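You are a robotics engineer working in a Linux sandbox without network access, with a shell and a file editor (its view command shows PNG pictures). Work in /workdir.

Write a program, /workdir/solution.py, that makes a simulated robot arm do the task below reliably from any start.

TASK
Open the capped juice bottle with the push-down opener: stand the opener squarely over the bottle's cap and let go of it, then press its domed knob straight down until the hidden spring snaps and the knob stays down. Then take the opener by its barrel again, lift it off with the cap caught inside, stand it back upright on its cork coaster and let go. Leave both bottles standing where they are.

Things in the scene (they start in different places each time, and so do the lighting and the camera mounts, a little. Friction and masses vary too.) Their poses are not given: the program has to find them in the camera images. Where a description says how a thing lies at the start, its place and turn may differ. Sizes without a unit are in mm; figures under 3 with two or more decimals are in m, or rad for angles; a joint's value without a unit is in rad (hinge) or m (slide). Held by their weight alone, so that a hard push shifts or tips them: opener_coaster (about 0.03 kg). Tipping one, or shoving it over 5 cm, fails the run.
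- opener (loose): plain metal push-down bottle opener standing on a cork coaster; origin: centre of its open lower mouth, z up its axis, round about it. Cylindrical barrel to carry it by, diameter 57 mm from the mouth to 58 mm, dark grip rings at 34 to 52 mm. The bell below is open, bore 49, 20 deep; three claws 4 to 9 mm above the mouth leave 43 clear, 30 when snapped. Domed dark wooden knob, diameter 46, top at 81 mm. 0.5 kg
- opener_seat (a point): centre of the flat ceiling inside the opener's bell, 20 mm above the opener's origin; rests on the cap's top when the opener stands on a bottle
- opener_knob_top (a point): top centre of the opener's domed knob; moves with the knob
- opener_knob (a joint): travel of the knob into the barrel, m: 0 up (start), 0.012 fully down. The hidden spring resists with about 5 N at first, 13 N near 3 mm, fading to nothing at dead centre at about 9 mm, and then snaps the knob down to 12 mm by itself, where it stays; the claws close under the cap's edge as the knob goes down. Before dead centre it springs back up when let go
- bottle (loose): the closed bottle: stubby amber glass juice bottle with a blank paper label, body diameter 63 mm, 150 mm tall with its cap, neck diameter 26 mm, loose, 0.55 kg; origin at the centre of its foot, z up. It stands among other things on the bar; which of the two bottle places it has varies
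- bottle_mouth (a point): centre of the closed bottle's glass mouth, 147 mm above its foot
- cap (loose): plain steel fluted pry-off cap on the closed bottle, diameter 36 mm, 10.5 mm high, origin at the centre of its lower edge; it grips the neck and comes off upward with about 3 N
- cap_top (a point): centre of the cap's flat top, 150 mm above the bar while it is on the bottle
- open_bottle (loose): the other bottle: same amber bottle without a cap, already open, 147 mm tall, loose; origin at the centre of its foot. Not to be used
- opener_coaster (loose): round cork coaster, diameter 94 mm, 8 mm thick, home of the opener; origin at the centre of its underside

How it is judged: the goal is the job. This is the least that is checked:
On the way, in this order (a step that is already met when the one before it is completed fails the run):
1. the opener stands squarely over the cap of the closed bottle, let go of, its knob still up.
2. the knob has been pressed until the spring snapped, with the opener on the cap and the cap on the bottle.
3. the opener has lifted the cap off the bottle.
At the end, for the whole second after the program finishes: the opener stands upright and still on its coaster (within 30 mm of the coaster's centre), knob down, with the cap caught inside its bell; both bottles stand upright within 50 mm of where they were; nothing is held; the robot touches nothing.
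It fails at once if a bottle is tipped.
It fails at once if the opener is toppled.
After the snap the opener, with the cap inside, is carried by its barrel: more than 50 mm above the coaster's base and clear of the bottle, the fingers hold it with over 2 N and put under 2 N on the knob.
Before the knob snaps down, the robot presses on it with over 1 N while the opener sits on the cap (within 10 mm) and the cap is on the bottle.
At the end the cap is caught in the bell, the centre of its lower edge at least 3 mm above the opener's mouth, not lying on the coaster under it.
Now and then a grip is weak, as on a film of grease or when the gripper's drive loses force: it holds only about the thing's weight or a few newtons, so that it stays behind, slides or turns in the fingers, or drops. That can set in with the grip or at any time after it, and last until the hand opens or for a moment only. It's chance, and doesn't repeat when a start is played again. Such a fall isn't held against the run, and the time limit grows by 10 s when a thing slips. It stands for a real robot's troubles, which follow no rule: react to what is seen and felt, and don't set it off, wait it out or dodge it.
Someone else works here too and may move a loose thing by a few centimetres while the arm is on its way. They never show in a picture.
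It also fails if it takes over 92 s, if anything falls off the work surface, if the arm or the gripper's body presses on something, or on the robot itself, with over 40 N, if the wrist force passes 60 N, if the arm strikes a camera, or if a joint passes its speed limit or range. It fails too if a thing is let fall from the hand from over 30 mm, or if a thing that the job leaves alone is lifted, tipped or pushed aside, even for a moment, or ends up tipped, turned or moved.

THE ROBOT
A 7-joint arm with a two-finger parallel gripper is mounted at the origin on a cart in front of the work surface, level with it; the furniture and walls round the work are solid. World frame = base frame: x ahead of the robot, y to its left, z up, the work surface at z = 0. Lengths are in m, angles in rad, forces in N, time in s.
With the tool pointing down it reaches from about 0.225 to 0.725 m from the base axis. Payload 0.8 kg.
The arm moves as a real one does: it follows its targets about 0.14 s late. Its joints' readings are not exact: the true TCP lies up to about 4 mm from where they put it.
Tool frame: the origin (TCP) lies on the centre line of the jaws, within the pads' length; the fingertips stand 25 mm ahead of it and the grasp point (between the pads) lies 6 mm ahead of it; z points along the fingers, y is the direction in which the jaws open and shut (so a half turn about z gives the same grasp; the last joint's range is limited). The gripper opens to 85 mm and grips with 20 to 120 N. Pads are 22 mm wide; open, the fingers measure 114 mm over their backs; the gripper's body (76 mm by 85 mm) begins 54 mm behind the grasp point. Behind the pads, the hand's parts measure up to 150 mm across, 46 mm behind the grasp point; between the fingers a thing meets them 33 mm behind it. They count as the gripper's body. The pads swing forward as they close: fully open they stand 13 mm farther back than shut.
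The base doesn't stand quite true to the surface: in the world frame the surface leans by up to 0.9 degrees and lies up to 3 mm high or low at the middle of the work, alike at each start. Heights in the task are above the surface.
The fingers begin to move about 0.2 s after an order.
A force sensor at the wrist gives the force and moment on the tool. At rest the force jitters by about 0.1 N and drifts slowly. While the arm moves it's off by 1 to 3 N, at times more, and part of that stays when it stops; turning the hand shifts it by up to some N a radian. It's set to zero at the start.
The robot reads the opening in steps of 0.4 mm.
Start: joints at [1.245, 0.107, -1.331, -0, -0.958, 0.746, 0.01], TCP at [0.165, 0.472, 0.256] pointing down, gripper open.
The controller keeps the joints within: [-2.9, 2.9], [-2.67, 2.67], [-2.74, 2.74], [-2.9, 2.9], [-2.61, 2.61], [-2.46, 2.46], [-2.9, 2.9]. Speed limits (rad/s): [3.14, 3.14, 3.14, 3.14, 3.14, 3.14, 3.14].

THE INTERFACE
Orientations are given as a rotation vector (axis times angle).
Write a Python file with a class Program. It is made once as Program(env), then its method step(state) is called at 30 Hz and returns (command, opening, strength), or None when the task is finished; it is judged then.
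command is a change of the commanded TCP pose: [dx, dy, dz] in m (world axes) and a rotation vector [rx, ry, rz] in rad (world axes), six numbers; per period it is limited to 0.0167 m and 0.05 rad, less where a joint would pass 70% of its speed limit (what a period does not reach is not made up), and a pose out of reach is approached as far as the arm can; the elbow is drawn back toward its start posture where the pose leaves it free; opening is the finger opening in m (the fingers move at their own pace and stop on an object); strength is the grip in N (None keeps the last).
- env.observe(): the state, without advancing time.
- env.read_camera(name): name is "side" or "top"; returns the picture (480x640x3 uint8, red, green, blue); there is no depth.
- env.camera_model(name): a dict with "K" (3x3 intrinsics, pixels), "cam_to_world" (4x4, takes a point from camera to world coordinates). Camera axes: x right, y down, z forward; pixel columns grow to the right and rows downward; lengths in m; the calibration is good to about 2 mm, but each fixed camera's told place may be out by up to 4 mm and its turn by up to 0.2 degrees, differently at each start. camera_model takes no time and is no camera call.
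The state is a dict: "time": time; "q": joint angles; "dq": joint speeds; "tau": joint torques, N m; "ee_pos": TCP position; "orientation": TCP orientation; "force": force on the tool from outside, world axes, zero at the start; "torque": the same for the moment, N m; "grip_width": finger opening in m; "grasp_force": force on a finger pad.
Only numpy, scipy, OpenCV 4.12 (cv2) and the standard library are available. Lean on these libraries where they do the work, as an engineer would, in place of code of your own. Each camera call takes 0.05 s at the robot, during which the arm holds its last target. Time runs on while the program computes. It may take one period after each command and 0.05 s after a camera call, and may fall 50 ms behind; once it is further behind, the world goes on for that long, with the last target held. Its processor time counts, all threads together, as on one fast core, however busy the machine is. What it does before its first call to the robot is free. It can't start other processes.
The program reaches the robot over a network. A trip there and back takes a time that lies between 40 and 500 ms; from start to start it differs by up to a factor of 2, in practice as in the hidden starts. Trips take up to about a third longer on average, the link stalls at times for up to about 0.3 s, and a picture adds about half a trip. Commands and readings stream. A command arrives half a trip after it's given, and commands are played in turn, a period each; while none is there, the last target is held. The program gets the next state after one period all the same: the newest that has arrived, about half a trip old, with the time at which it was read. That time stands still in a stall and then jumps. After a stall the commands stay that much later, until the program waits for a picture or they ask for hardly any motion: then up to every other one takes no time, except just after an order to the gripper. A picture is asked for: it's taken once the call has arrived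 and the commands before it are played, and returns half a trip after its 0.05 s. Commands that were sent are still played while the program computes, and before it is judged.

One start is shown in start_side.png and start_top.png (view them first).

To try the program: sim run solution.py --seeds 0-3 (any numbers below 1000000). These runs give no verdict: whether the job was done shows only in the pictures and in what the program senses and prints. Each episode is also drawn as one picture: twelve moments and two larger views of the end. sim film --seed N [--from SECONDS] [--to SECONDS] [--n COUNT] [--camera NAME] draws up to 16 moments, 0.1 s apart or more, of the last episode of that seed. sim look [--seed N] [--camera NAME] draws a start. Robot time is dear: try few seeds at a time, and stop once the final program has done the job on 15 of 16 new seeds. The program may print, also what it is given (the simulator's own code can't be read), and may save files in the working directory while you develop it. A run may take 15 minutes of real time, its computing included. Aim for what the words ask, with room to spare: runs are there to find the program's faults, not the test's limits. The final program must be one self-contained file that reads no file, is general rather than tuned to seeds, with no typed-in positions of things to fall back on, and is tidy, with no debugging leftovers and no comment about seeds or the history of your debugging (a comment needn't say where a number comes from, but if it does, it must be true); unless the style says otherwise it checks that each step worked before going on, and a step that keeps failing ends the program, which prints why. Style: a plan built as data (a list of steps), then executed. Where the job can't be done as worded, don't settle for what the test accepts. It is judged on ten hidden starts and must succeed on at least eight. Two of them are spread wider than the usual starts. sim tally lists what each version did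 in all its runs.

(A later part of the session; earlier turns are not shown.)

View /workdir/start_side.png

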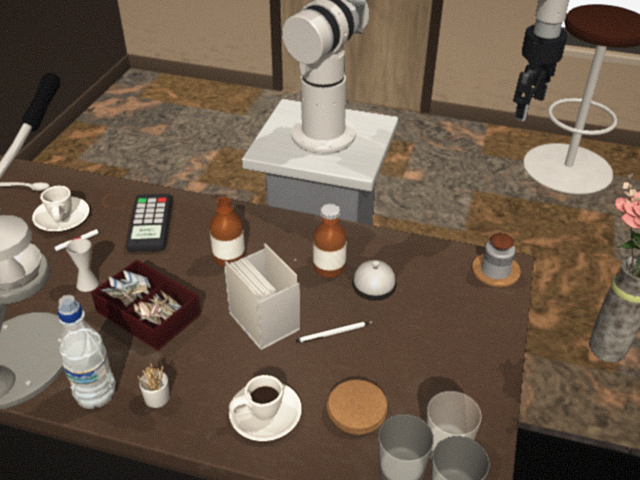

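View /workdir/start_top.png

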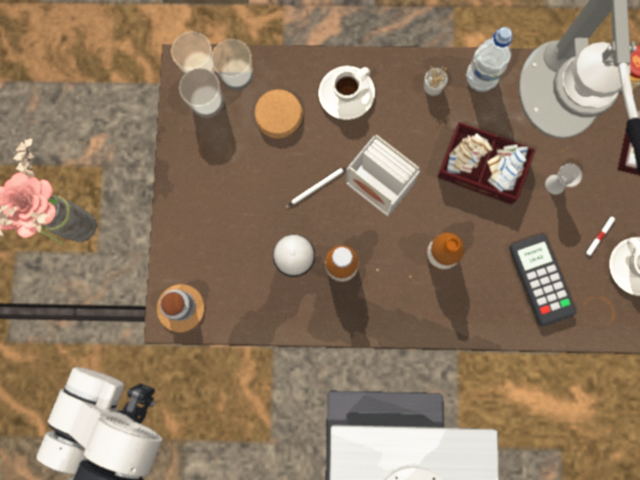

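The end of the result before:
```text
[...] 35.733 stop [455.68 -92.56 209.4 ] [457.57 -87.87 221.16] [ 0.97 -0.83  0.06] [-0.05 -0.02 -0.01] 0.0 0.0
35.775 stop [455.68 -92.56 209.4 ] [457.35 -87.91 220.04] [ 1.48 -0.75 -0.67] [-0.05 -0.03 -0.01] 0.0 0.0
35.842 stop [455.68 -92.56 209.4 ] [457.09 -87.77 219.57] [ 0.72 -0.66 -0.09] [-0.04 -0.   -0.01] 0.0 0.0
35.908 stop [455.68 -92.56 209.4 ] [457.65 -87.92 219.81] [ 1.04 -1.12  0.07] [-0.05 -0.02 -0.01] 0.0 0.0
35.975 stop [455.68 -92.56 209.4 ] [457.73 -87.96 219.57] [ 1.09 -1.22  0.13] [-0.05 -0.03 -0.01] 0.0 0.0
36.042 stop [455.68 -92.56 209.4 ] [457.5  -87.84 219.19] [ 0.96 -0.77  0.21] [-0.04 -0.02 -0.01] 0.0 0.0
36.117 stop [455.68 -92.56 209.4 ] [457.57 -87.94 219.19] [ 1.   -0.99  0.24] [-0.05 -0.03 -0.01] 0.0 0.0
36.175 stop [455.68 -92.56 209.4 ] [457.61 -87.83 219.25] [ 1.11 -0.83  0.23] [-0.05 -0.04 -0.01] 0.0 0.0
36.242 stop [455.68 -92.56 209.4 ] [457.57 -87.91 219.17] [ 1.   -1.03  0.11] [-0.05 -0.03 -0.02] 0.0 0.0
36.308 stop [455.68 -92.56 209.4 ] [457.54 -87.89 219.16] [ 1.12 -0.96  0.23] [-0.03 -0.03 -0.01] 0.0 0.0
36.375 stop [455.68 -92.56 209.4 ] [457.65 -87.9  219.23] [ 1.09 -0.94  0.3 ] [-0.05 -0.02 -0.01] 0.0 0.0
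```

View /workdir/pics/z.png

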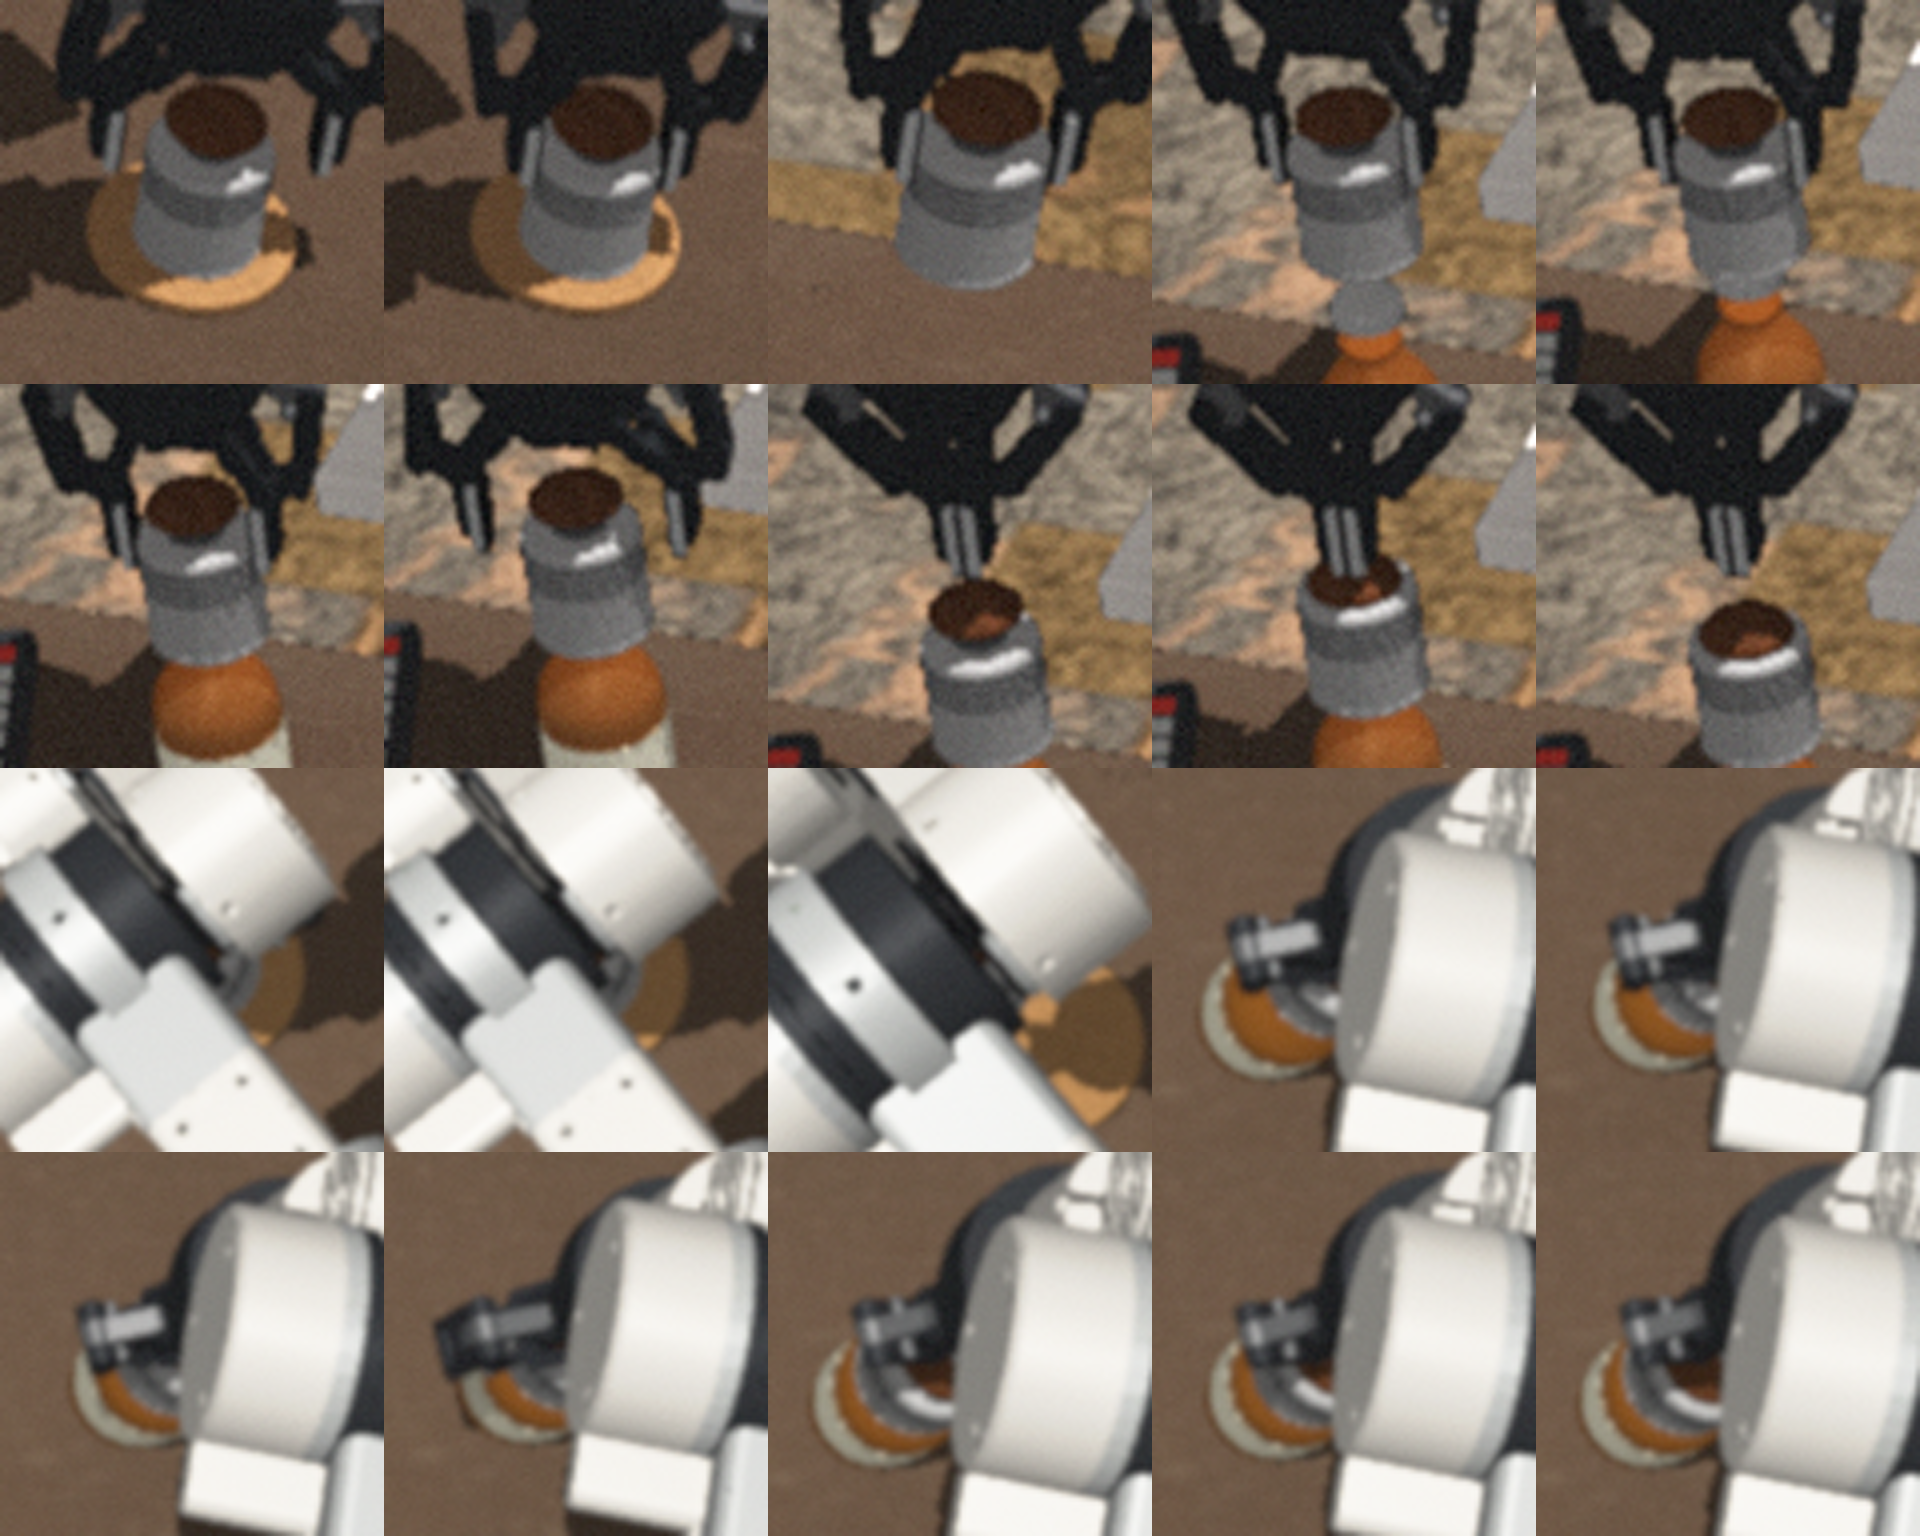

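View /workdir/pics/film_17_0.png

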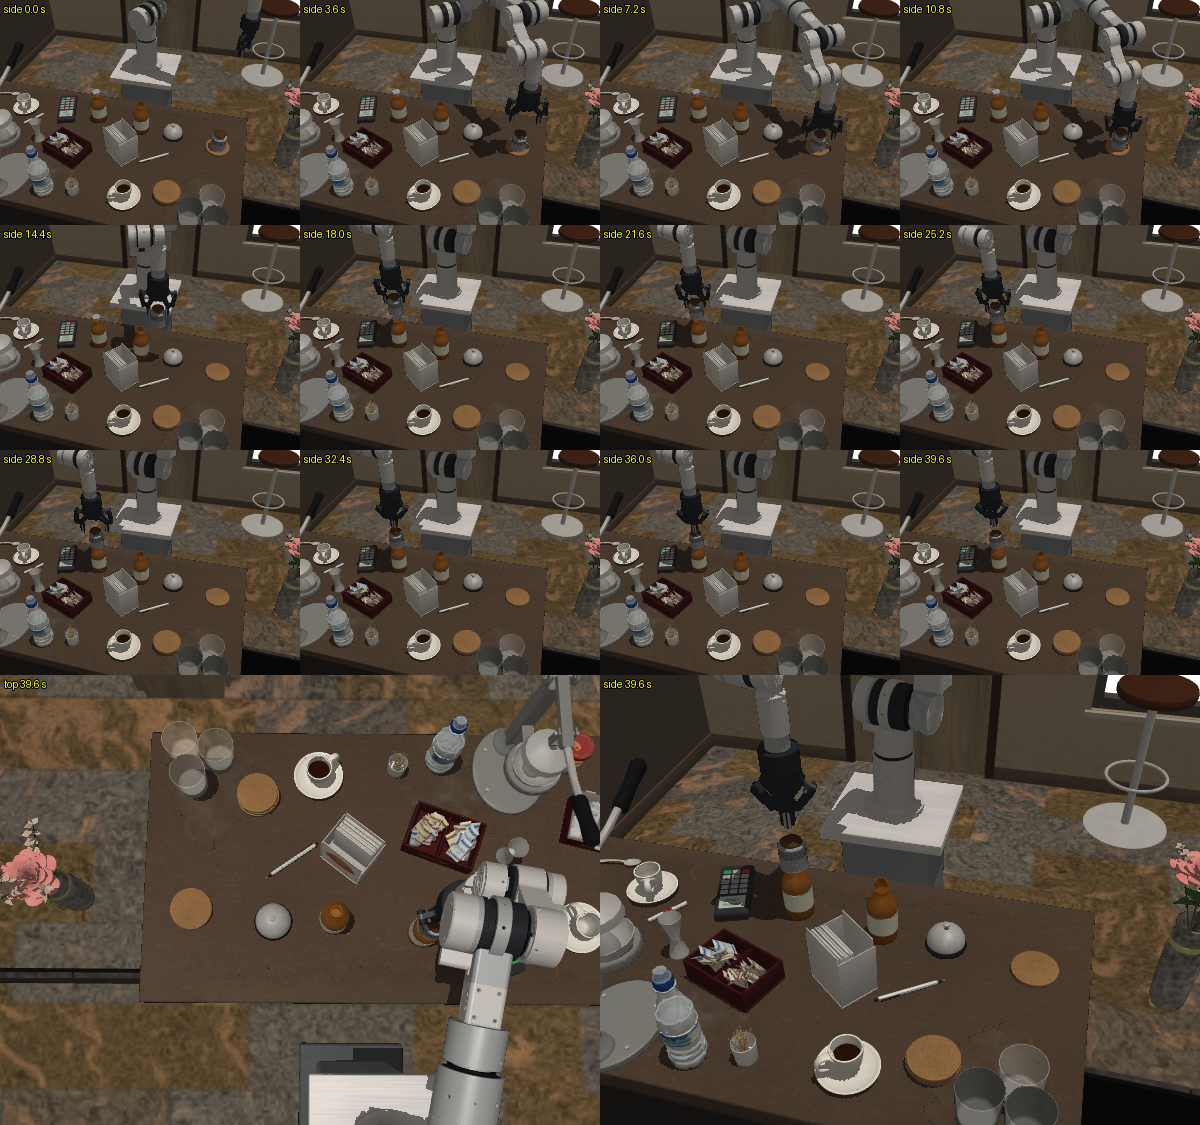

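```bash
cd /workdir; cat > solution.py <<'E'
"""Open a capped bottle with a push-down opener and put the opener back on its coaster.

PLAN, at the end of the file, lists the steps; Program runs them.  Every step is a generator
that yields one command per period and raises Failed if its own check does not pass.

Things are found by fitting their outlines in the pictures.  The top camera gives their places
before the arm hides them.  After that the side camera is only used to compare things that are
close together, so that its mounting error cancels.  Heights are settled by touch.
"""
from collections import Counter, namedtuple
from dataclasses import dataclass

import cv2
import numpy as np
from scipy.ndimage import map_coordinates
from scipy.optimize import least_squares
from scipy.spatial.transform import Rotation

cv2.setNumThreads(1)

PERIOD = 1 / 30
UP = np.array([0.0, 0.0, 1.0])

# The things, m.
COASTER_HEIGHT = 0.008
COASTER_RADIUS = 0.047
BOTTLE_HEIGHT = 0.150
BELL_DEPTH = 0.020
KNOB_TOP = 0.081
KNOB_TRAVEL = 0.012

# The hand.
FINGERTIPS = 0.025              # ahead of the TCP, when shut
OPEN = 0.085
STRENGTH = 60.0
ON_BARREL = (0.050, 0.060)      # openings that mean the barrel is between the pads
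ON_KNOB = 0.035                 # least opening with the knob between the pads
GRIP_KNOB_UP = 0.058            # TCP above the opener's mouth, leaving the knob clear of the palm
GRIP_KNOB_DOWN = 0.048

# Motion.
SPEED = 0.40
ACCELERATION = 1.0
TURN_RATE = 1.2
TOUCH_SPEED = 0.012
TOUCH_LEAD = 0.005              # how far a target may run ahead of the arm when feeling for contact
TOUCH_FORCE = 2.5
PRELOAD = 0.0015                # target below the contact; the arm's give makes it a few newtons
TRAVEL_HEIGHT = 0.195           # of the opener's mouth, clear of the bottles
TRAVEL_REACH = 0.68             # the arm reaches less far at travel height

MOVED_BY = 0.07                 # how far from its last place a thing is looked for
LEAST_WEIGHT = 2.5              # N, a load that means the opener hangs in the hand
ATTEMPTS = 4


class Failed(Exception):
    """A step's check did not pass."""


class Slipped(Failed):
    """The opener is not, or no longer, held firmly by its barrel."""


# --------------------------------------------------------------------------------------------
# Seeing
# --------------------------------------------------------------------------------------------

# A shape is a list of convex parts, bottom first, each turned from (radius, height) rings.
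# The cue names what sets a part off from its surroundings; with None its outline is not fitted.
Part = namedtuple("Part", "material rings cue")
Sighting = namedtuple("Sighting", "place score")

# Ranges of log(red / green) and log(green / blue), which hardly change in shadow.
HUES = {
    "metal": ((-0.12, 0.13), (-0.14, 0.13)),
    "wood": ((0.40, 0.75), (0.25, 0.55)),
    "amber": ((0.40, 0.80), (0.48, 2.00)),
    "cork": ((0.22, 0.40), (0.33, 0.60)),
}
LEAST_SCORE = 0.35


def opener_shape(knob_travel):
    """Origin at the mouth.  The knob is as it appears, its shaded rim left out."""
    latitude = np.linspace(-1.2, 1.4, 9)
    knob = np.c_[0.021 * np.cos(latitude), 0.0732 - knob_travel + 0.0085 * np.sin(latitude)]
    return [Part("metal", [(0.0285, 0.0), (0.0285, 0.057)], "grey"), Part("wood", knob, "warm")]


OPENER_UP = opener_shape(0.0)
OPENER_DOWN = opener_shape(KNOB_TRAVEL)
COASTER = [Part("cork", [(COASTER_RADIUS, -0.002), (COASTER_RADIUS, 0.0)], "warm")]
CAPPED_BOTTLE = [  # origin at the cap's top
    Part("amber", [(0.0305, -0.068), (0.030, -0.058), (0.023, -0.042), (0.013, -0.029)], None),
    Part("amber", [(0.013, -0.030), (0.013, -0.010)], None),
    Part("metal", [(0.0183, -0.008), (0.0183, -0.0005)], "grey"),
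    Part("metal", [(0.0175, 0.0)], "bright"),
]
UNDER_CAP = [(0.010, -0.010), (0.010, -0.004)]


def flat(vector):
    return vector * [1.0, 1.0, 0.0]


def unit(vector):
    return vector / np.linalg.norm(vector)


class View:
    """One picture with its camera's geometry."""

    def __init__(self, picture, model):
        pose = np.asarray(model["cam_to_world"])
        self.K, self.axes, self.centre = np.asarray(model["K"]), pose[:3, :3], pose[:3, 3]
        self.size = np.array(picture.shape[1::-1])
        red, green, blue = cv2.split(cv2.GaussianBlur(picture.astype(np.float32), (0, 0), 0.75))
        self.hues = cv2.log((red + 4) / (green + 4)), cv2.log((green + 4) / (blue + 4))
        # Each cue rises from the inside of a part to its outside.
        self.cues = {"grey": red - blue, "warm": blue - red, "bright": -0.4 * blue}
        self.materials = {}

    def project(self, points):
        pixels = (points - self.centre) @ self.axes @ self.K.T
        return pixels[..., :2] / pixels[..., 2:]

    def at_height(self, point, height):
        """The point at this height that looks like the given one."""
        ray = point - self.centre
        return self.centre + ray * (height - self.centre[2]) / ray[2]

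    def shifted(self, point, pixels):
        """The point at the same height that appears so many pixels away."""
        ray = self.axes @ np.linalg.solve(self.K, np.append(self.project(point) + pixels, 1.0))
        return self.at_height(self.centre + ray, point[2])

    def toward(self, point):
        """The level direction from a point to the camera."""
        return unit(flat(self.centre - point))

    def outline(self, rings, place):
        turn = np.linspace(0, 2 * np.pi, 36, endpoint=False)
        circle = np.c_[np.cos(turn), np.sin(turn), np.zeros_like(turn)]
        points = np.vstack([place + radius * circle + height * UP for radius, height in rings])
        return cv2.convexHull(self.project(points).astype(np.float32))[:, 0]

    def material(self, name):
        """How much each pixel looks like the material, from 0 to 1."""
        if name not in self.materials:
            a, b = (np.clip(np.minimum(hue - low, high - hue) / 0.06 + 0.5, 0, 1)
                    for hue, (low, high) in zip(self.hues, HUES[name]))
            self.materials[name] = a * b
        return self.materials[name]

    def share(self, name, rings, place):
        """The share of an outline that the material fills."""
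        mask = np.zeros(self.size[::-1], np.uint8)
        cv2.fillConvexPoly(mask, np.round(self.outline(rings, place)).astype(np.int32), 1)
        return cv2.mean(self.material(name), mask)[0]

    def match(self, shape, near, reach):
        """The best place for the shape's pattern of materials, to a pixel, at near's height."""
        outlines = [self.outline(part.rings, near) for part in shape]
        low = np.floor(np.vstack(outlines).min(0)).astype(int) - 4
        high = np.ceil(np.vstack(outlines).max(0)).astype(int) + 5
        margin = np.ceil(np.abs(self.project(near + reach * np.eye(3)[:2])
                                - self.project(near)).max(0)).astype(int)
        start, stop = np.maximum(low - margin, 0), np.minimum(high + margin, self.size)
        if (stop - start < high - low).any():
            return Sighting(near, 0.0)
        names = sorted({part.material for part in shape})
        labels = np.zeros((high - low)[::-1], np.uint8)
        for part, outline in zip(shape, outlines):
            corners = np.round((outline - low) * 16).astype(np.int32)
            cv2.fillConvexPoly(labels, corners, names.index(part.material) + 1, shift=4)
        scores = 1.0
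        for label, name in enumerate(names, 1):
            inside = (labels == label).astype(np.float32)
            halo = cv2.dilate(inside, np.ones((7, 7))) - cv2.dilate(inside, np.ones((3, 3)))
            template = inside / inside.sum() - 0.5 * halo / halo.sum()
            window = self.material(name)[start[1]:stop[1], start[0]:stop[0]]
            scores = scores * np.maximum(cv2.matchTemplate(window, template, cv2.TM_CCORR), 0)
        _, best, _, corner = cv2.minMaxLoc(scores)
        return Sighting(self.shifted(near, start + corner - low), best ** (1 / len(names)))

    def edges(self, shape, place, reach):
        """Along the shape's visible outline: normals, pixels to the nearby edge, and weights."""
        outlines = [self.outline(part.rings, place) for part in shape]
        steps = np.arange(-reach - 0.75, reach + 0.76, 0.25)
        found = []
        for index, part in enumerate(shape):
            if part.cue is None:
                continue
            points, normals = walk(outlines[index])
            for cover, outline in zip(shape[index + 1:], outlines[index + 1:]):
                if cover.material != part.material:
                    clear = [cv2.pointPolygonTest(outline, p, True) < -2 for p in points.tolist()]
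                    points, normals = points[clear], normals[clear]
            probes = points[:, None] + steps[:, None] * normals[:, None]
            profile = map_coordinates(self.cues[part.cue], [probes[..., 1], probes[..., 0]],
                                      order=1, mode="nearest")
            rise = profile[:, 6:] - profile[:, :-6]
            peak = rise.max(1)
            crest = np.maximum(rise - 0.75 * peak[:, None], 0)
            offsets = crest @ steps[3:-3] / np.maximum(crest.sum(1), 1e-6)
            distinct = (peak > 5) & (peak > np.maximum(rise[:, 0], rise[:, -1]))
            found.append((normals, offsets, distinct * np.minimum(peak / 20, 1)))
        return [np.concatenate(column) for column in zip(*found)]

    def locate(self, shape, near, reach):
        """Where the shape stands, to a fraction of a pixel, if it is at near's height."""
        place, score = self.match(shape, near, reach)
        if score >= LEAST_SCORE:
            for pixels in (3, 2):
                normals, offsets, weights = self.edges(shape, place, pixels)
                fit = least_squares(lambda shift: weights * (normals @ shift - offsets),
                                    [0.0, 0.0], loss="cauchy", f_scale=0.3)
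                place = self.shifted(place, fit.x)
        return Sighting(place, score)


def walk(outline):
    """Evenly spaced points round a convex outline, and its outward normals there."""
    loop = np.vstack([outline, outline[:1]])
    length = np.append(0, np.cumsum(np.linalg.norm(np.diff(loop, axis=0), axis=1)))
    along = np.arange(0, length[-1], 1.5)
    behind, points, ahead = (
        np.column_stack([np.interp((along + d) % length[-1], length, axis) for axis in loop.T])
        for d in (-1, 0, 1))
    normals = (ahead - behind)[:, ::-1] * [1, -1]
    return points, normals / np.linalg.norm(normals, axis=1, keepdims=True)


def find_anywhere(top, side, shape, height, name):
    """Search all that the arm can reach.  Returns the place according to each camera."""
    cell = 0.12
    centres = [np.array([x, y, height])
               for x in np.arange(0.26, 0.8, cell) for y in np.arange(-0.66, 0.7, cell)
               if np.hypot(x, y) < 0.725 + cell]
    candidates = sorted((top.match(shape, centre, 0.6 * cell) for centre in centres),
                        key=lambda sighting: -sighting.score)[:6]
    best = max(candidates, key=lambda c: c.score * side.match(shape, c.place, 0.03).score)
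    above = top.locate(shape, best.place, 0.015)
    aside = side.locate(shape, above.place, 0.03)
    if min(above.score, aside.score) < LEAST_SCORE:
        raise Failed(f"{name} is not to be seen standing anywhere")
    return above.place, aside.place


def blend(views, places):
    """The point at the places' common height that lies closest to all lines of sight."""
    across = [np.eye(3) - np.outer(unit(p - v.centre), unit(p - v.centre))
              for v, p in zip(views, places)]
    pull = sum(a @ (p - places[0]) for a, p in zip(across, places))
    return places[0] + np.append(np.linalg.solve(sum(across)[:2, :2], pull[:2]), 0.0)


@dataclass
class Thing:
    name: str
    shape: list
    place: np.ndarray   # where the arm has to go
    seen: np.ndarray    # where the side camera puts it

    def find(self, side, near, reach):
        sighting = side.locate(self.shape, near, reach)
        if sighting.score < LEAST_SCORE:
            raise Failed(f"{self.name} is not to be seen where it should be")
        return sighting.place

    def follow(self, side, least=0.0):
        """Take up a move of more than `least` since the last look; returns its length."""
        shift = self.find(side, self.seen, MOVED_BY) - self.seen
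        if np.linalg.norm(shift) > least:
            self.place, self.seen = self.place + shift, self.seen + shift
        return np.linalg.norm(shift)


# --------------------------------------------------------------------------------------------
# Moving
# --------------------------------------------------------------------------------------------

class Arm:
    """Motions as generators of pose changes.  Keeps the commanded pose and the last state."""

    def __init__(self, state):
        self.state = state
        self.target = self.position
        self.heading = self.orientation     # commanded orientation
        self.wanted = self.heading          # orientation that the next motion turns to
        self.opening = OPEN
        self.carrying = False

    @property
    def position(self):
        return np.array(self.state["ee_pos"])

    @property
    def orientation(self):
        return Rotation.from_rotvec(np.array(self.state["orientation"]))

    @property
    def time(self):
        return self.state["time"]

    @property
    def push(self):
        """Upward force on the tool."""
        return self.state["force"][2]

    @property
    def width(self):
        return self.state["grip_width"]

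    def grips_barrel(self):
        return (ON_BARREL[0] < self.width < ON_BARREL[1]
                and self.state["grasp_force"] > 0.3 * STRENGTH)

    def tick(self, shift=np.zeros(3), turn=np.zeros(3)):
        if self.carrying and not self.grips_barrel():
            raise Slipped(f"the grip gave way (opening {self.width * 1000:.0f} mm, "
                          f"{self.state['grasp_force']:.0f} N)")
        self.target = self.target + shift
        self.heading = Rotation.from_rotvec(turn) * self.heading
        yield np.append(shift, turn)

    def wait(self, seconds, until=lambda: False):
        end = self.time + seconds
        while self.time < end and not until():
            yield from self.tick()

    def mean_push(self):
        readings = []
        for _ in range(5):
            readings.append(self.push)
            yield from self.tick()
        return np.mean(readings)

    def glide(self, goal, speed=SPEED):
        """Send a smooth straight motion, without waiting for the arm to arrive."""
        shift, turn = goal - self.target, (self.wanted * self.heading.inv()).as_rotvec()
        length = np.linalg.norm(shift)
        duration = max(1.5 * length / speed, np.sqrt(6 * length / ACCELERATION),
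                       1.5 * np.linalg.norm(turn) / TURN_RATE, PERIOD)
        phase = np.linspace(0, 1, int(np.ceil(duration / PERIOD)) + 1)
        for part in np.diff(phase ** 2 * (3 - 2 * phase)):
            yield from self.tick(part * shift, part * turn)

    def arrived(self):
        return np.linalg.norm(self.position - self.target) < 0.001

    def move(self, goal, speed=SPEED):
        """Go to a free place.  If the arm comes to rest elsewhere, make up the difference."""
        for _ in range(3):
            yield from self.glide(goal, speed)
            yield from self.wait(1.2, self.arrived)
            if np.linalg.norm(self.position - goal) < 0.002:
                yield from self.wait(0.1)
                return
            self.target, self.heading = self.position, self.orientation
        raise Failed(f"the arm does not get to {np.round(goal, 3)}")

    def travel(self, goal, height):
        """Go up to a height, across, and down to the goal."""
        for point in (self.target, goal):
            inward = min(1.0, TRAVEL_REACH / np.linalg.norm(flat(point)))
            if np.linalg.norm(flat(goal - self.target)) > 0.001:
                yield from self.glide(inward * flat(point) + max(height, point[2]) * UP)
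        yield from self.move(goal)

    def touch_down(self, floor):
        """Sink until something bears the hand, and rest on it lightly.  False if nothing does."""
        free = yield from self.mean_push()
        deadline = self.time + 3.0 + 3 * (self.target[2] - floor) / TOUCH_SPEED
        while self.position[2] > floor + 0.001 and self.time < deadline:
            if self.push - free > TOUCH_FORCE:
                yield from self.glide(flat(self.target) + (self.position[2] - PRELOAD) * UP)
                yield from self.wait(0.5)
                if (yield from self.mean_push()) - free > 0.6 * TOUCH_FORCE:
                    return True
            lowest = max(floor, self.position[2] - TOUCH_LEAD)
            yield from self.tick(-np.clip(self.target[2] - lowest, 0, TOUCH_SPEED * PERIOD) * UP)
        return False

    def open_hand(self):
        self.carrying, self.opening = False, OPEN
        yield from self.wait(2.5, lambda: self.width > OPEN - 0.004)
        if self.width < OPEN - 0.01:
            raise Failed("the hand does not open")

    def close_hand(self):
        self.opening = 0.0
        yield from self.wait(2.0, lambda: self.width < 0.002 or self.grips_barrel())
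        yield from self.wait(0.2)


# --------------------------------------------------------------------------------------------
# The steps
# --------------------------------------------------------------------------------------------

class Job:
    """What is known of the scene, and the steps that change it."""

    def __init__(self, env, arm):
        self.env, self.arm = env, arm
        self.lookout = arm.position     # the arm hides nothing from here
        self.opener = self.cap = self.coaster = None
        self.snapped = False
        self.hold = None                # from the held opener's mouth to the TCP
        self.empty_push = 0.0
        self.support = None             # the thing the held opener is just above, if any

    def look(self, camera="side"):
        return View(self.env.read_camera(camera), self.env.camera_model(camera))

    @property
    def grip_height(self):
        return GRIP_KNOB_DOWN if self.snapped else GRIP_KNOB_UP

    def load(self):
        return self.empty_push - (yield from self.arm.mean_push())

    def sight_held(self, side, beside):
        """Compare the held opener with a thing nearby and correct the hold.

        One camera cannot tell lower from nearer.  The pads leave the opener no way to come
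        nearer, so it counts as lower.  Returns how much lower it is than was thought.
        """
        expected = self.arm.position - self.hold + beside.seen - beside.place
        error = self.opener.find(side, expected, 0.035) - expected
        toward, sight = side.toward(expected), side.centre - expected
        nearer = error @ toward
        lower = nearer * sight[2] / (sight @ toward - nearer)
        self.hold = self.hold - (error - nearer * toward) + lower * UP
        return lower

    def survey(self):
        """Find the opener and the capped bottle, and turn the jaws square to the side camera."""
        top, side = self.look("top"), self.look("side")
        above, aside = find_anywhere(top, side, OPENER_UP, COASTER_HEIGHT, "the opener")
        place = blend((top, side), (above, aside))
        self.opener = Thing("the opener", OPENER_UP, place, aside)
        self.coaster = Thing("the coaster", COASTER, place, aside)
        cap_above, cap_aside = find_anywhere(top, side, CAPPED_BOTTLE, BOTTLE_HEIGHT,
                                             "the capped bottle")
        self.cap = Thing("the capped bottle", CAPPED_BOTTLE, place + cap_above - above, cap_aside)
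        x, y, _ = side.toward((self.opener.place + self.cap.place) / 2)
        choices = [Rotation.from_euler("xz", [np.pi, np.arctan2(y, x) + half]) for half in (0, np.pi)]
        self.arm.wanted = min(choices, key=lambda r: (r * self.arm.heading.inv()).magnitude())
        yield from self.arm.tick()

    def grip(self):
        """Come down round the opener's barrel and close on it."""
        arm, opener = self.arm, self.opener
        yield from arm.open_hand()
        over = (KNOB_TOP + FINGERTIPS + 0.010) * UP
        if np.linalg.norm(flat(opener.place - arm.target)) > 0.02:
            yield from arm.travel(opener.place + over, TRAVEL_HEIGHT + GRIP_KNOB_UP)
        opener.follow(self.look())
        for _ in range(ATTEMPTS):
            if np.linalg.norm(flat(opener.place - arm.target)) > 0.006:
                yield from arm.move(flat(arm.target) + (opener.place + over)[2] * UP)
                yield from arm.move(opener.place + over)
            yield from arm.move(opener.place + self.grip_height * UP, 0.08)
            if opener.follow(self.look(), least=0.002) < 0.002:
                break
        else:
            raise Failed("the opener does not stay put")
        self.empty_push = yield from arm.mean_push()
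        self.hold, self.support = arm.position - opener.place, opener
        yield from arm.close_hand()
        arm.carrying = True
        yield from arm.tick()

    def lift(self):
        """Raise the opener a little, see and feel that it came along, and take it up high."""
        arm = self.arm
        yield from arm.move(arm.target + 0.010 * UP, 0.025)
        load = yield from self.load()
        lag = self.sight_held(self.look(), self.opener)
        if load < LEAST_WEIGHT or lag > 0.004:
            raise Slipped(f"the opener stayed {lag * 1000:.0f} mm behind, load {load:.1f} N")
        if load > 8.5:
            raise Slipped(f"something came up with the opener, load {load:.1f} N")
        self.support = None

    def see_cap_gone(self):
        arm = self.arm
        if np.linalg.norm(flat(arm.target - self.cap.place)) < 0.02:
            yield from arm.move(flat(arm.target) + (TRAVEL_HEIGHT + self.hold[2]) * UP)
        if self.look().share("amber", UNDER_CAP, self.cap.seen) < 0.3:
            raise Failed("the cap is still on the bottle")

    def carry(self, to):
        """Bring the opener to a point from which the camera sees both it and its goal."""
        arm, goal = self.arm, getattr(self, to)
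        side_camera = np.asarray(self.env.camera_model("side")["cam_to_world"])[:3, 3]
        stand_off = 0.045 * UP - 0.030 * unit(flat(side_camera - goal.place))
        if goal is self.coaster:
            stand_off = 0.090 * UP
        self.support = None
        yield from arm.travel(goal.place + self.hold + stand_off, TRAVEL_HEIGHT + self.hold[2])
        side = self.look()
        goal.follow(side, least=0.003)
        self.sight_held(side, goal)
        if (yield from self.load()) < LEAST_WEIGHT:
            raise Slipped("the opener's weight is gone")

    def lower_onto(self, goal, depth):
        """Lower the opener until it is borne.  Returns how far above its depth it stopped."""
        arm = self.arm
        yield from arm.glide(flat(goal.place + self.hold) + arm.target[2] * UP)
        self.support = goal
        yield from arm.move(goal.place + self.hold + 0.007 * UP, 0.12)
        rest = (goal.place + self.hold)[2] - depth
        if not (yield from arm.touch_down(rest - 0.010)):
            raise Failed(f"{goal.name} is not under the opener")
        return arm.position[2] - rest

    def seat(self):
        """Lower the bell over the cap until its ceiling rests on it, and centre it there."""
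        arm, cap = self.arm, self.cap
        short = yield from self.lower_onto(cap, BELL_DEPTH)
        if short > BELL_DEPTH / 2:
            # It stands on its rim or on its claws; halfway between is close enough for both.
            perch = cap.seen - 0.002 * UP
            self.hold = self.hold - (self.opener.find(self.look(), perch, 0.03) - perch)
            raise Failed(f"the opener stopped {short * 1000:.0f} mm short of its seat")
        seat = cap.seen - BELL_DEPTH * UP
        for _ in range(3):
            seen = self.opener.find(self.look(), seat, 0.02)
            off = np.linalg.norm(seen - seat)
            if off < 0.0015 or off > 0.008:
                break
            floor = arm.position[2] - 0.006
            yield from arm.glide(flat(arm.target) + (arm.position[2] + 0.002) * UP)
            yield from arm.move(arm.target + seat - seen)
            if not (yield from arm.touch_down(floor)):
                raise Failed("the cap is no longer under the opener")
        if off > 0.003:
            raise Failed(f"the opener sits {off * 1000:.0f} mm off the cap's centre")
        self.opener.place, self.opener.seen = arm.position - self.grip_height * UP, seen

    def stand(self):
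        """Lower the opener onto the middle of its coaster."""
        short = yield from self.lower_onto(self.coaster, 0.0)
        self.opener.place = self.arm.position - self.grip_height * UP
        self.opener.seen = self.opener.find(self.look(), self.coaster.seen, 0.03)
        if np.linalg.norm(self.opener.seen - self.coaster.seen) > 0.015:
            raise Failed(f"the opener is off the coaster's middle, {short * 1000:.0f} mm high")

    def let_go(self):
        """Open the hand, draw it up clear of the knob, and see that the opener stays standing."""
        yield from self.arm.open_hand()
        yield from self.arm.move(self.opener.place + (KNOB_TOP + FINGERTIPS + 0.012) * UP, 0.15)
        self.opener.follow(self.look())

    def press(self):
        """Push the knob down with the shut fingertips, through the spring's dead centre."""
        arm, opener = self.arm, self.opener
        over = (KNOB_TOP + FINGERTIPS + 0.012) * UP
        yield from arm.move(opener.place + over)
        yield from arm.close_hand()
        if opener.follow(self.look(), least=0.002) > 0.002:
            yield from arm.move(opener.place + over)
        free = yield from arm.mean_push()
        if not (yield from arm.touch_down(arm.target[2] - 0.035)):
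            raise Failed("the knob is not under the fingertips")
        top = arm.position[2]
        peak, deadline = 0.0, arm.time + 4.0
        while arm.position[2] > top - KNOB_TRAVEL + 0.0015 and arm.time < deadline:
            peak = max(peak, arm.push - free)
            lowest = max(top - KNOB_TRAVEL, arm.position[2] - 0.008)
            yield from arm.tick(-np.clip(arm.target[2] - lowest, 0, TOUCH_SPEED * PERIOD) * UP)
        travel = top - arm.position[2]
        yield from arm.move(flat(arm.target) + (top + 0.006) * UP, 0.08)
        side = self.look()
        up, down = (side.match(s, opener.seen, 0.006).score for s in (OPENER_UP, OPENER_DOWN))
        if down < max(up, LEAST_SCORE):
            raise Failed(f"the knob is not down after {travel * 1000:.0f} mm and {peak:.0f} N")
        self.snapped, opener.shape = True, OPENER_DOWN
        opener.place = flat(opener.place) + (top - FINGERTIPS - KNOB_TOP) * UP

    def see_opener_home(self):
        yield from self.arm.tick()
        off = np.linalg.norm(self.opener.seen - self.coaster.seen)
        if off > 0.02:
            raise Failed(f"the opener stands {off * 1000:.0f} mm from the coaster's centre")

    def recover(self):
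        """After a slip: get the opener standing, the hand empty, and find the opener again."""
        arm = self.arm
        arm.carrying = False
        yield from arm.wait(0.5)
        if self.support is not None:
            yield from arm.touch_down(arm.position[2] - 0.012)
            yield from arm.open_hand()
            return
        yield from arm.open_hand()
        raise Failed("the opener was dropped")


# `retry` names the step to go back to if a check fails, `regrip` the one after a slip.
Step = namedtuple("Step", "name action arguments retry regrip", defaults=((), None, None))

PLAN = [
    Step("find the things", Job.survey),
    Step("take the opener", Job.grip, regrip="take the opener"),
    Step("lift it", Job.lift, regrip="take the opener"),
    Step("carry it to the bottle", Job.carry, ("cap",), regrip="take the opener"),
    Step("seat it on the cap", Job.seat, retry="carry it to the bottle", regrip="take the opener"),
    Step("let go of it", Job.let_go),
    Step("press the knob", Job.press),
    Step("take the opener again", Job.grip, regrip="take the opener again"),
    Step("lift it off", Job.lift, regrip="take the opener again"),
    Step("see that the cap came off", Job.see_cap_gone, regrip="take the opener again"),
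    Step("carry it to the coaster", Job.carry, ("coaster",), regrip="take the opener again"),
    Step("stand it on the coaster", Job.stand, retry="carry it to the coaster",
         regrip="take the opener again"),
    Step("let go of it there", Job.let_go),
    Step("see that it is home", Job.see_opener_home, retry="take the opener again"),
]


class Program:
    def __init__(self, env):
        self.arm = Arm(env.observe())
        self.job = Job(env, self.arm)
        self.commands = self.execute(PLAN)

    def step(self, state):
        self.arm.state = state
        command = next(self.commands, None)
        return None if command is None else (command, self.arm.opening, STRENGTH)

    def report(self, text):
        print(f"{self.arm.time:5.1f} s  {text}")

    def execute(self, plan):
        names = [step.name for step in plan]
        failures = Counter()
        index = 0
        while index < len(plan):
            step = plan[index]
            try:
                yield from step.action(self.job, *step.arguments)
                self.report(f"done: {step.name}")
                index += 1
            except Failed as failure:
                self.report(f"failed: {step.name}: {failure}")
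                failures[step.name] += 1
                resume = step.retry or step.name
                if isinstance(failure, Slipped):
                    resume = step.regrip
                    try:
                        yield from self.job.recover()
                    except Failed as reason:
                        self.report(f"stopping: {reason}")
                        return
                if failures[step.name] == ATTEMPTS:
                    self.report(f"stopping: '{step.name}' keeps failing")
                    return
                index = names.index(resume)
        self.report("the bottle is open and the opener is back on its coaster")
E
cat > dev.py <<'E'
import sys, pickle, importlib
sys.path.insert(0,'/workdir')
import numpy as np
import solution as S
np.set_printoptions(precision=1,suppress=True,linewidth=200)
class Program(S.Program):
    def __init__(s,env):
        super().__init__(env)
        s.log=[]; s.pics=[]; s.events=[]
        s.id=int(env.camera_model('side')['cam_to_world'][0,3]*1e7) if not isinstance(env.camera_model('side')['cam_to_world'],list) else 0
        print('id',s.id)
        def look(camera='side'):
            img=env.read_camera(camera); m=env.camera_model(camera)
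            v=S.View(img,m); rec=dict(img=img,m=m,cam=camera,t=s.arm.time,tcp=s.arm.position,calls=[]); s.pics.append(rec)
            loc=v.locate
            def locate(shape,near,reach):
                r=loc(shape,near,reach)
                n=[k for k in ('OPENER_UP','OPENER_DOWN','COASTER','CAPPED_BOTTLE') if getattr(S,k) is shape][0]
                rec['calls'].append((n,near,reach,r.place,r.score))
                print(f'      {s.arm.time:.1f} {camera} {n} at',r.place*1e3,'d',(r.place-near)[:2]*1e3,f'{r.score:.2f}','tcp',s.arm.position*1e3)
                return r
            v.locate=locate
            return v
        s.job.look=look
    def report(s,t):
        super().report(t+(f'   hold {s.job.hold*1e3}' if s.job.hold is not None else '')); s.events.append((s.arm.time,t))
    def step(s,st):
        r=super().step(st)
        s.log.append(dict(st,target=s.arm.target,opening=s.arm.opening))
        if r is None or len(s.log)%300==0: pickle.dump((s.log,s.pics,s.events),open(f'/workdir/data/run{s.id}.pk','wb'))
        return r
E
sim run dev.py --seeds 6-7
```

```text
seed 6: ran (44.06 s, 0.42 s of it while the program computed)
  peaks (forces smoothed over 0.04 s; joint_speed as a share of its limit): {'wrist_N': 10.64, 'joint_speed': 0.38}
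  printed:
    id 14522293
          0.0 top OPENER_UP at [643.  304.8   8. ] d [-2.2 -0.3] 0.71 tcp [162.7 467.4 246.1]
          0.0 side OPENER_UP at [645.2 310.4   8. ] d [2.3 5.6] 0.89 tcp [162.7 467.4 246.1]
          0.0 top CAPPED_BOTTLE at [561.3 -42.  150. ] d [0.5 0.1] 0.78 tcp [162.7 467.4 246.1]
          0.0 side CAPPED_BOTTLE at [567.6 -33.8 150. ] d [6.2 8.2] 0.89 tcp [162.7 467.4 246.1]
      0.8 s  done: find the things
          6.4 side OPENER_UP at [645.2 310.6   8. ] d [0.  0.1] 0.88 tcp [643.3 306.8 122.4]
          8.0 side OPENER_UP at [645.2 310.5   8. ] d [ 0.  -0.1] 0.85 tcp [643.9 307.7  66.5]
      9.1 s  done: take the opener   hold [ 0.4  0.1 58.3]
          10.2 side OPENER_UP at [645.7 314.4  17.6] d [1.2 3.8] 0.80 tcp [643.5 307.9  75.9]
     10.2 s  done: lift it   hold [ 0.8 -3.5 60.3]
          13.8 side CAPPED_BOTTLE at [567.8 -33.6 150. ] d [0.2 0.2] 0.90 tcp [536.1 -55.8 255.7]
          13.8 side OPENER_UP at [535.9 -49.7 195.4] d [-4.8 -2.9] 0.78 tcp [536.1 -55.8 255.7]
     14.2 s  done: carry it to the bottle   hold [ 0.6 -3.1 55.9]
          19.3 side OPENER_UP at [568.  -34.2 130. ] d [ 0.4 -0.4] 0.80 tcp [563.5 -42.4 186. ]
     19.3 s  done: seat it on the cap   hold [ 0.6 -3.1 55.9]
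          21.1 side OPENER_UP at [568.4 -34.4 130. ] d [ 0.4 -0.2] 0.86 tcp [563.4 -42.4 245.8]
     21.1 s  done: let go of it   hold [ 0.6 -3.1 55.9]
          22.6 side OPENER_UP at [568.4 -34.4 130. ] d [0. 0.] 0.83 tcp [563.9 -42.8 246.3]
     27.3 s  done: press the knob   hold [ 0.6 -3.1 55.9]
          28.4 side OPENER_DOWN at [568.2 -34.3 130. ] d [-0.1  0.1] 0.82 tcp [563.9 -42.6 236.6]
          30.1 side OPENER_DOWN at [568.3 -34.3 130. ] d [ 0.1 -0. ] 0.81 tcp [563.9 -42.6 173. ]
     31.3 s  done: take the opener again   hold [ 0.2 -0.2 48.4]
          32.6 side OPENER_DOWN at [567.8 -34.4 139.7] d [ 0.4 -0.1] 0.77 tcp [563.1 -42.8 182.6]
     32.6 s  done: lift it off   hold [ 0.1  0.1 48.7]
     33.9 s  done: see that the cap came off   hold [ 0.1  0.1 48.7]
          36.7 side COASTER at [639.2 314.5   8. ] d [-6.  4.] 0.96 tcp [645.  308.1 148.5]
          36.7 side OPENER_DOWN at [643.8 313.8  99.7] d [-2.6  2.9] 0.78 tcp [645.  308.1 148.5]
     37.1 s  done: carry it to the coaster   hold [ 0.4 -3.1 46.3]
          40.6 side OPENER_DOWN at [640.1 315.1   8. ] d [0.9 0.7] 0.74 tcp [639.1 308.9  53.8]
     40.6 s  done: stand it on the coaster   hold [ 0.4 -3.1 46.3]
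          42.5 side OPENER_DOWN at [639.9 315.2   8. ] d [-0.2  0. ] 0.82 tcp [638.7 308.9 123.3]
     42.5 s  done: let go of it there   hold [ 0.4 -3.1 46.3]
     42.7 s  done: see that it is home   hold [ 0.4 -3.1 46.3]
     42.7 s  the bottle is open and the opener is back on its coaster   hold [ 0.4 -3.1 46.3]
seed 7: ran (9.82 s, 0.23 s of it while the program computed)
  peaks (forces smoothed over 0.04 s; joint_speed as a share of its limit): {'wrist_N': 1.19, 'joint_speed': 0.36}
  printed:
    id 14510241
          0.0 top OPENER_UP at [489.3 470.9   8. ] d [ 0.4 -3.5] 0.75 tcp [162.8 467.4 246.1]
          0.0 side OPENER_UP at [485.9 470.3   8. ] d [-3.4 -0.6] 0.87 tcp [162.8 467.4 246.1]
          0.0 top CAPPED_BOTTLE at [471.4  89.3 150. ] d [-0.3  0.2] 0.78 tcp [162.8 467.4 246.1]
          0.0 side CAPPED_BOTTLE at [473.   89.3 150. ] d [1.6 0. ] 0.76 tcp [162.8 467.4 246.1]
      0.6 s  done: find the things
          6.1 side OPENER_UP at [486.6 470.5   8. ] d [0.7 0.1] 0.35 tcp [488.  470.5 123.5]
          7.7 side OPENER_UP at [484.1 470.3   8. ] d [-2.6 -0.2] 0.30 tcp [488.9 470.9  66.5]
      7.7 s  failed: take the opener: the opener is not to be seen where it should be
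          7.7 side OPENER_UP at [484.1 470.3   8. ] d [-2.6 -0.2] 0.34 tcp [488.9 470.9  66.5]
      7.7 s  failed: take the opener: the opener is not to be seen where it should be
          7.7 side OPENER_UP at [484.1 470.3   8. ] d [-2.6 -0.2] 0.32 tcp [488.9 470.9  66.5]
      7.7 s  failed: take the opener: the opener is not to be seen where it should be
          7.7 side OPENER_UP at [484.1 470.3   8. ] d [-2.6 -0.2] 0.31 tcp [488.9 470.9  66.5]
      7.7 s  failed: take the opener: the opener is not to be seen where it should be
      7.7 s  stopping: 'take the opener' keeps failing
seed 6 drawn, picture: /workdir/pics/film_19_6.png
seed 7 drawn, picture: /workdir/pics/film_19_7.png
2 run
```

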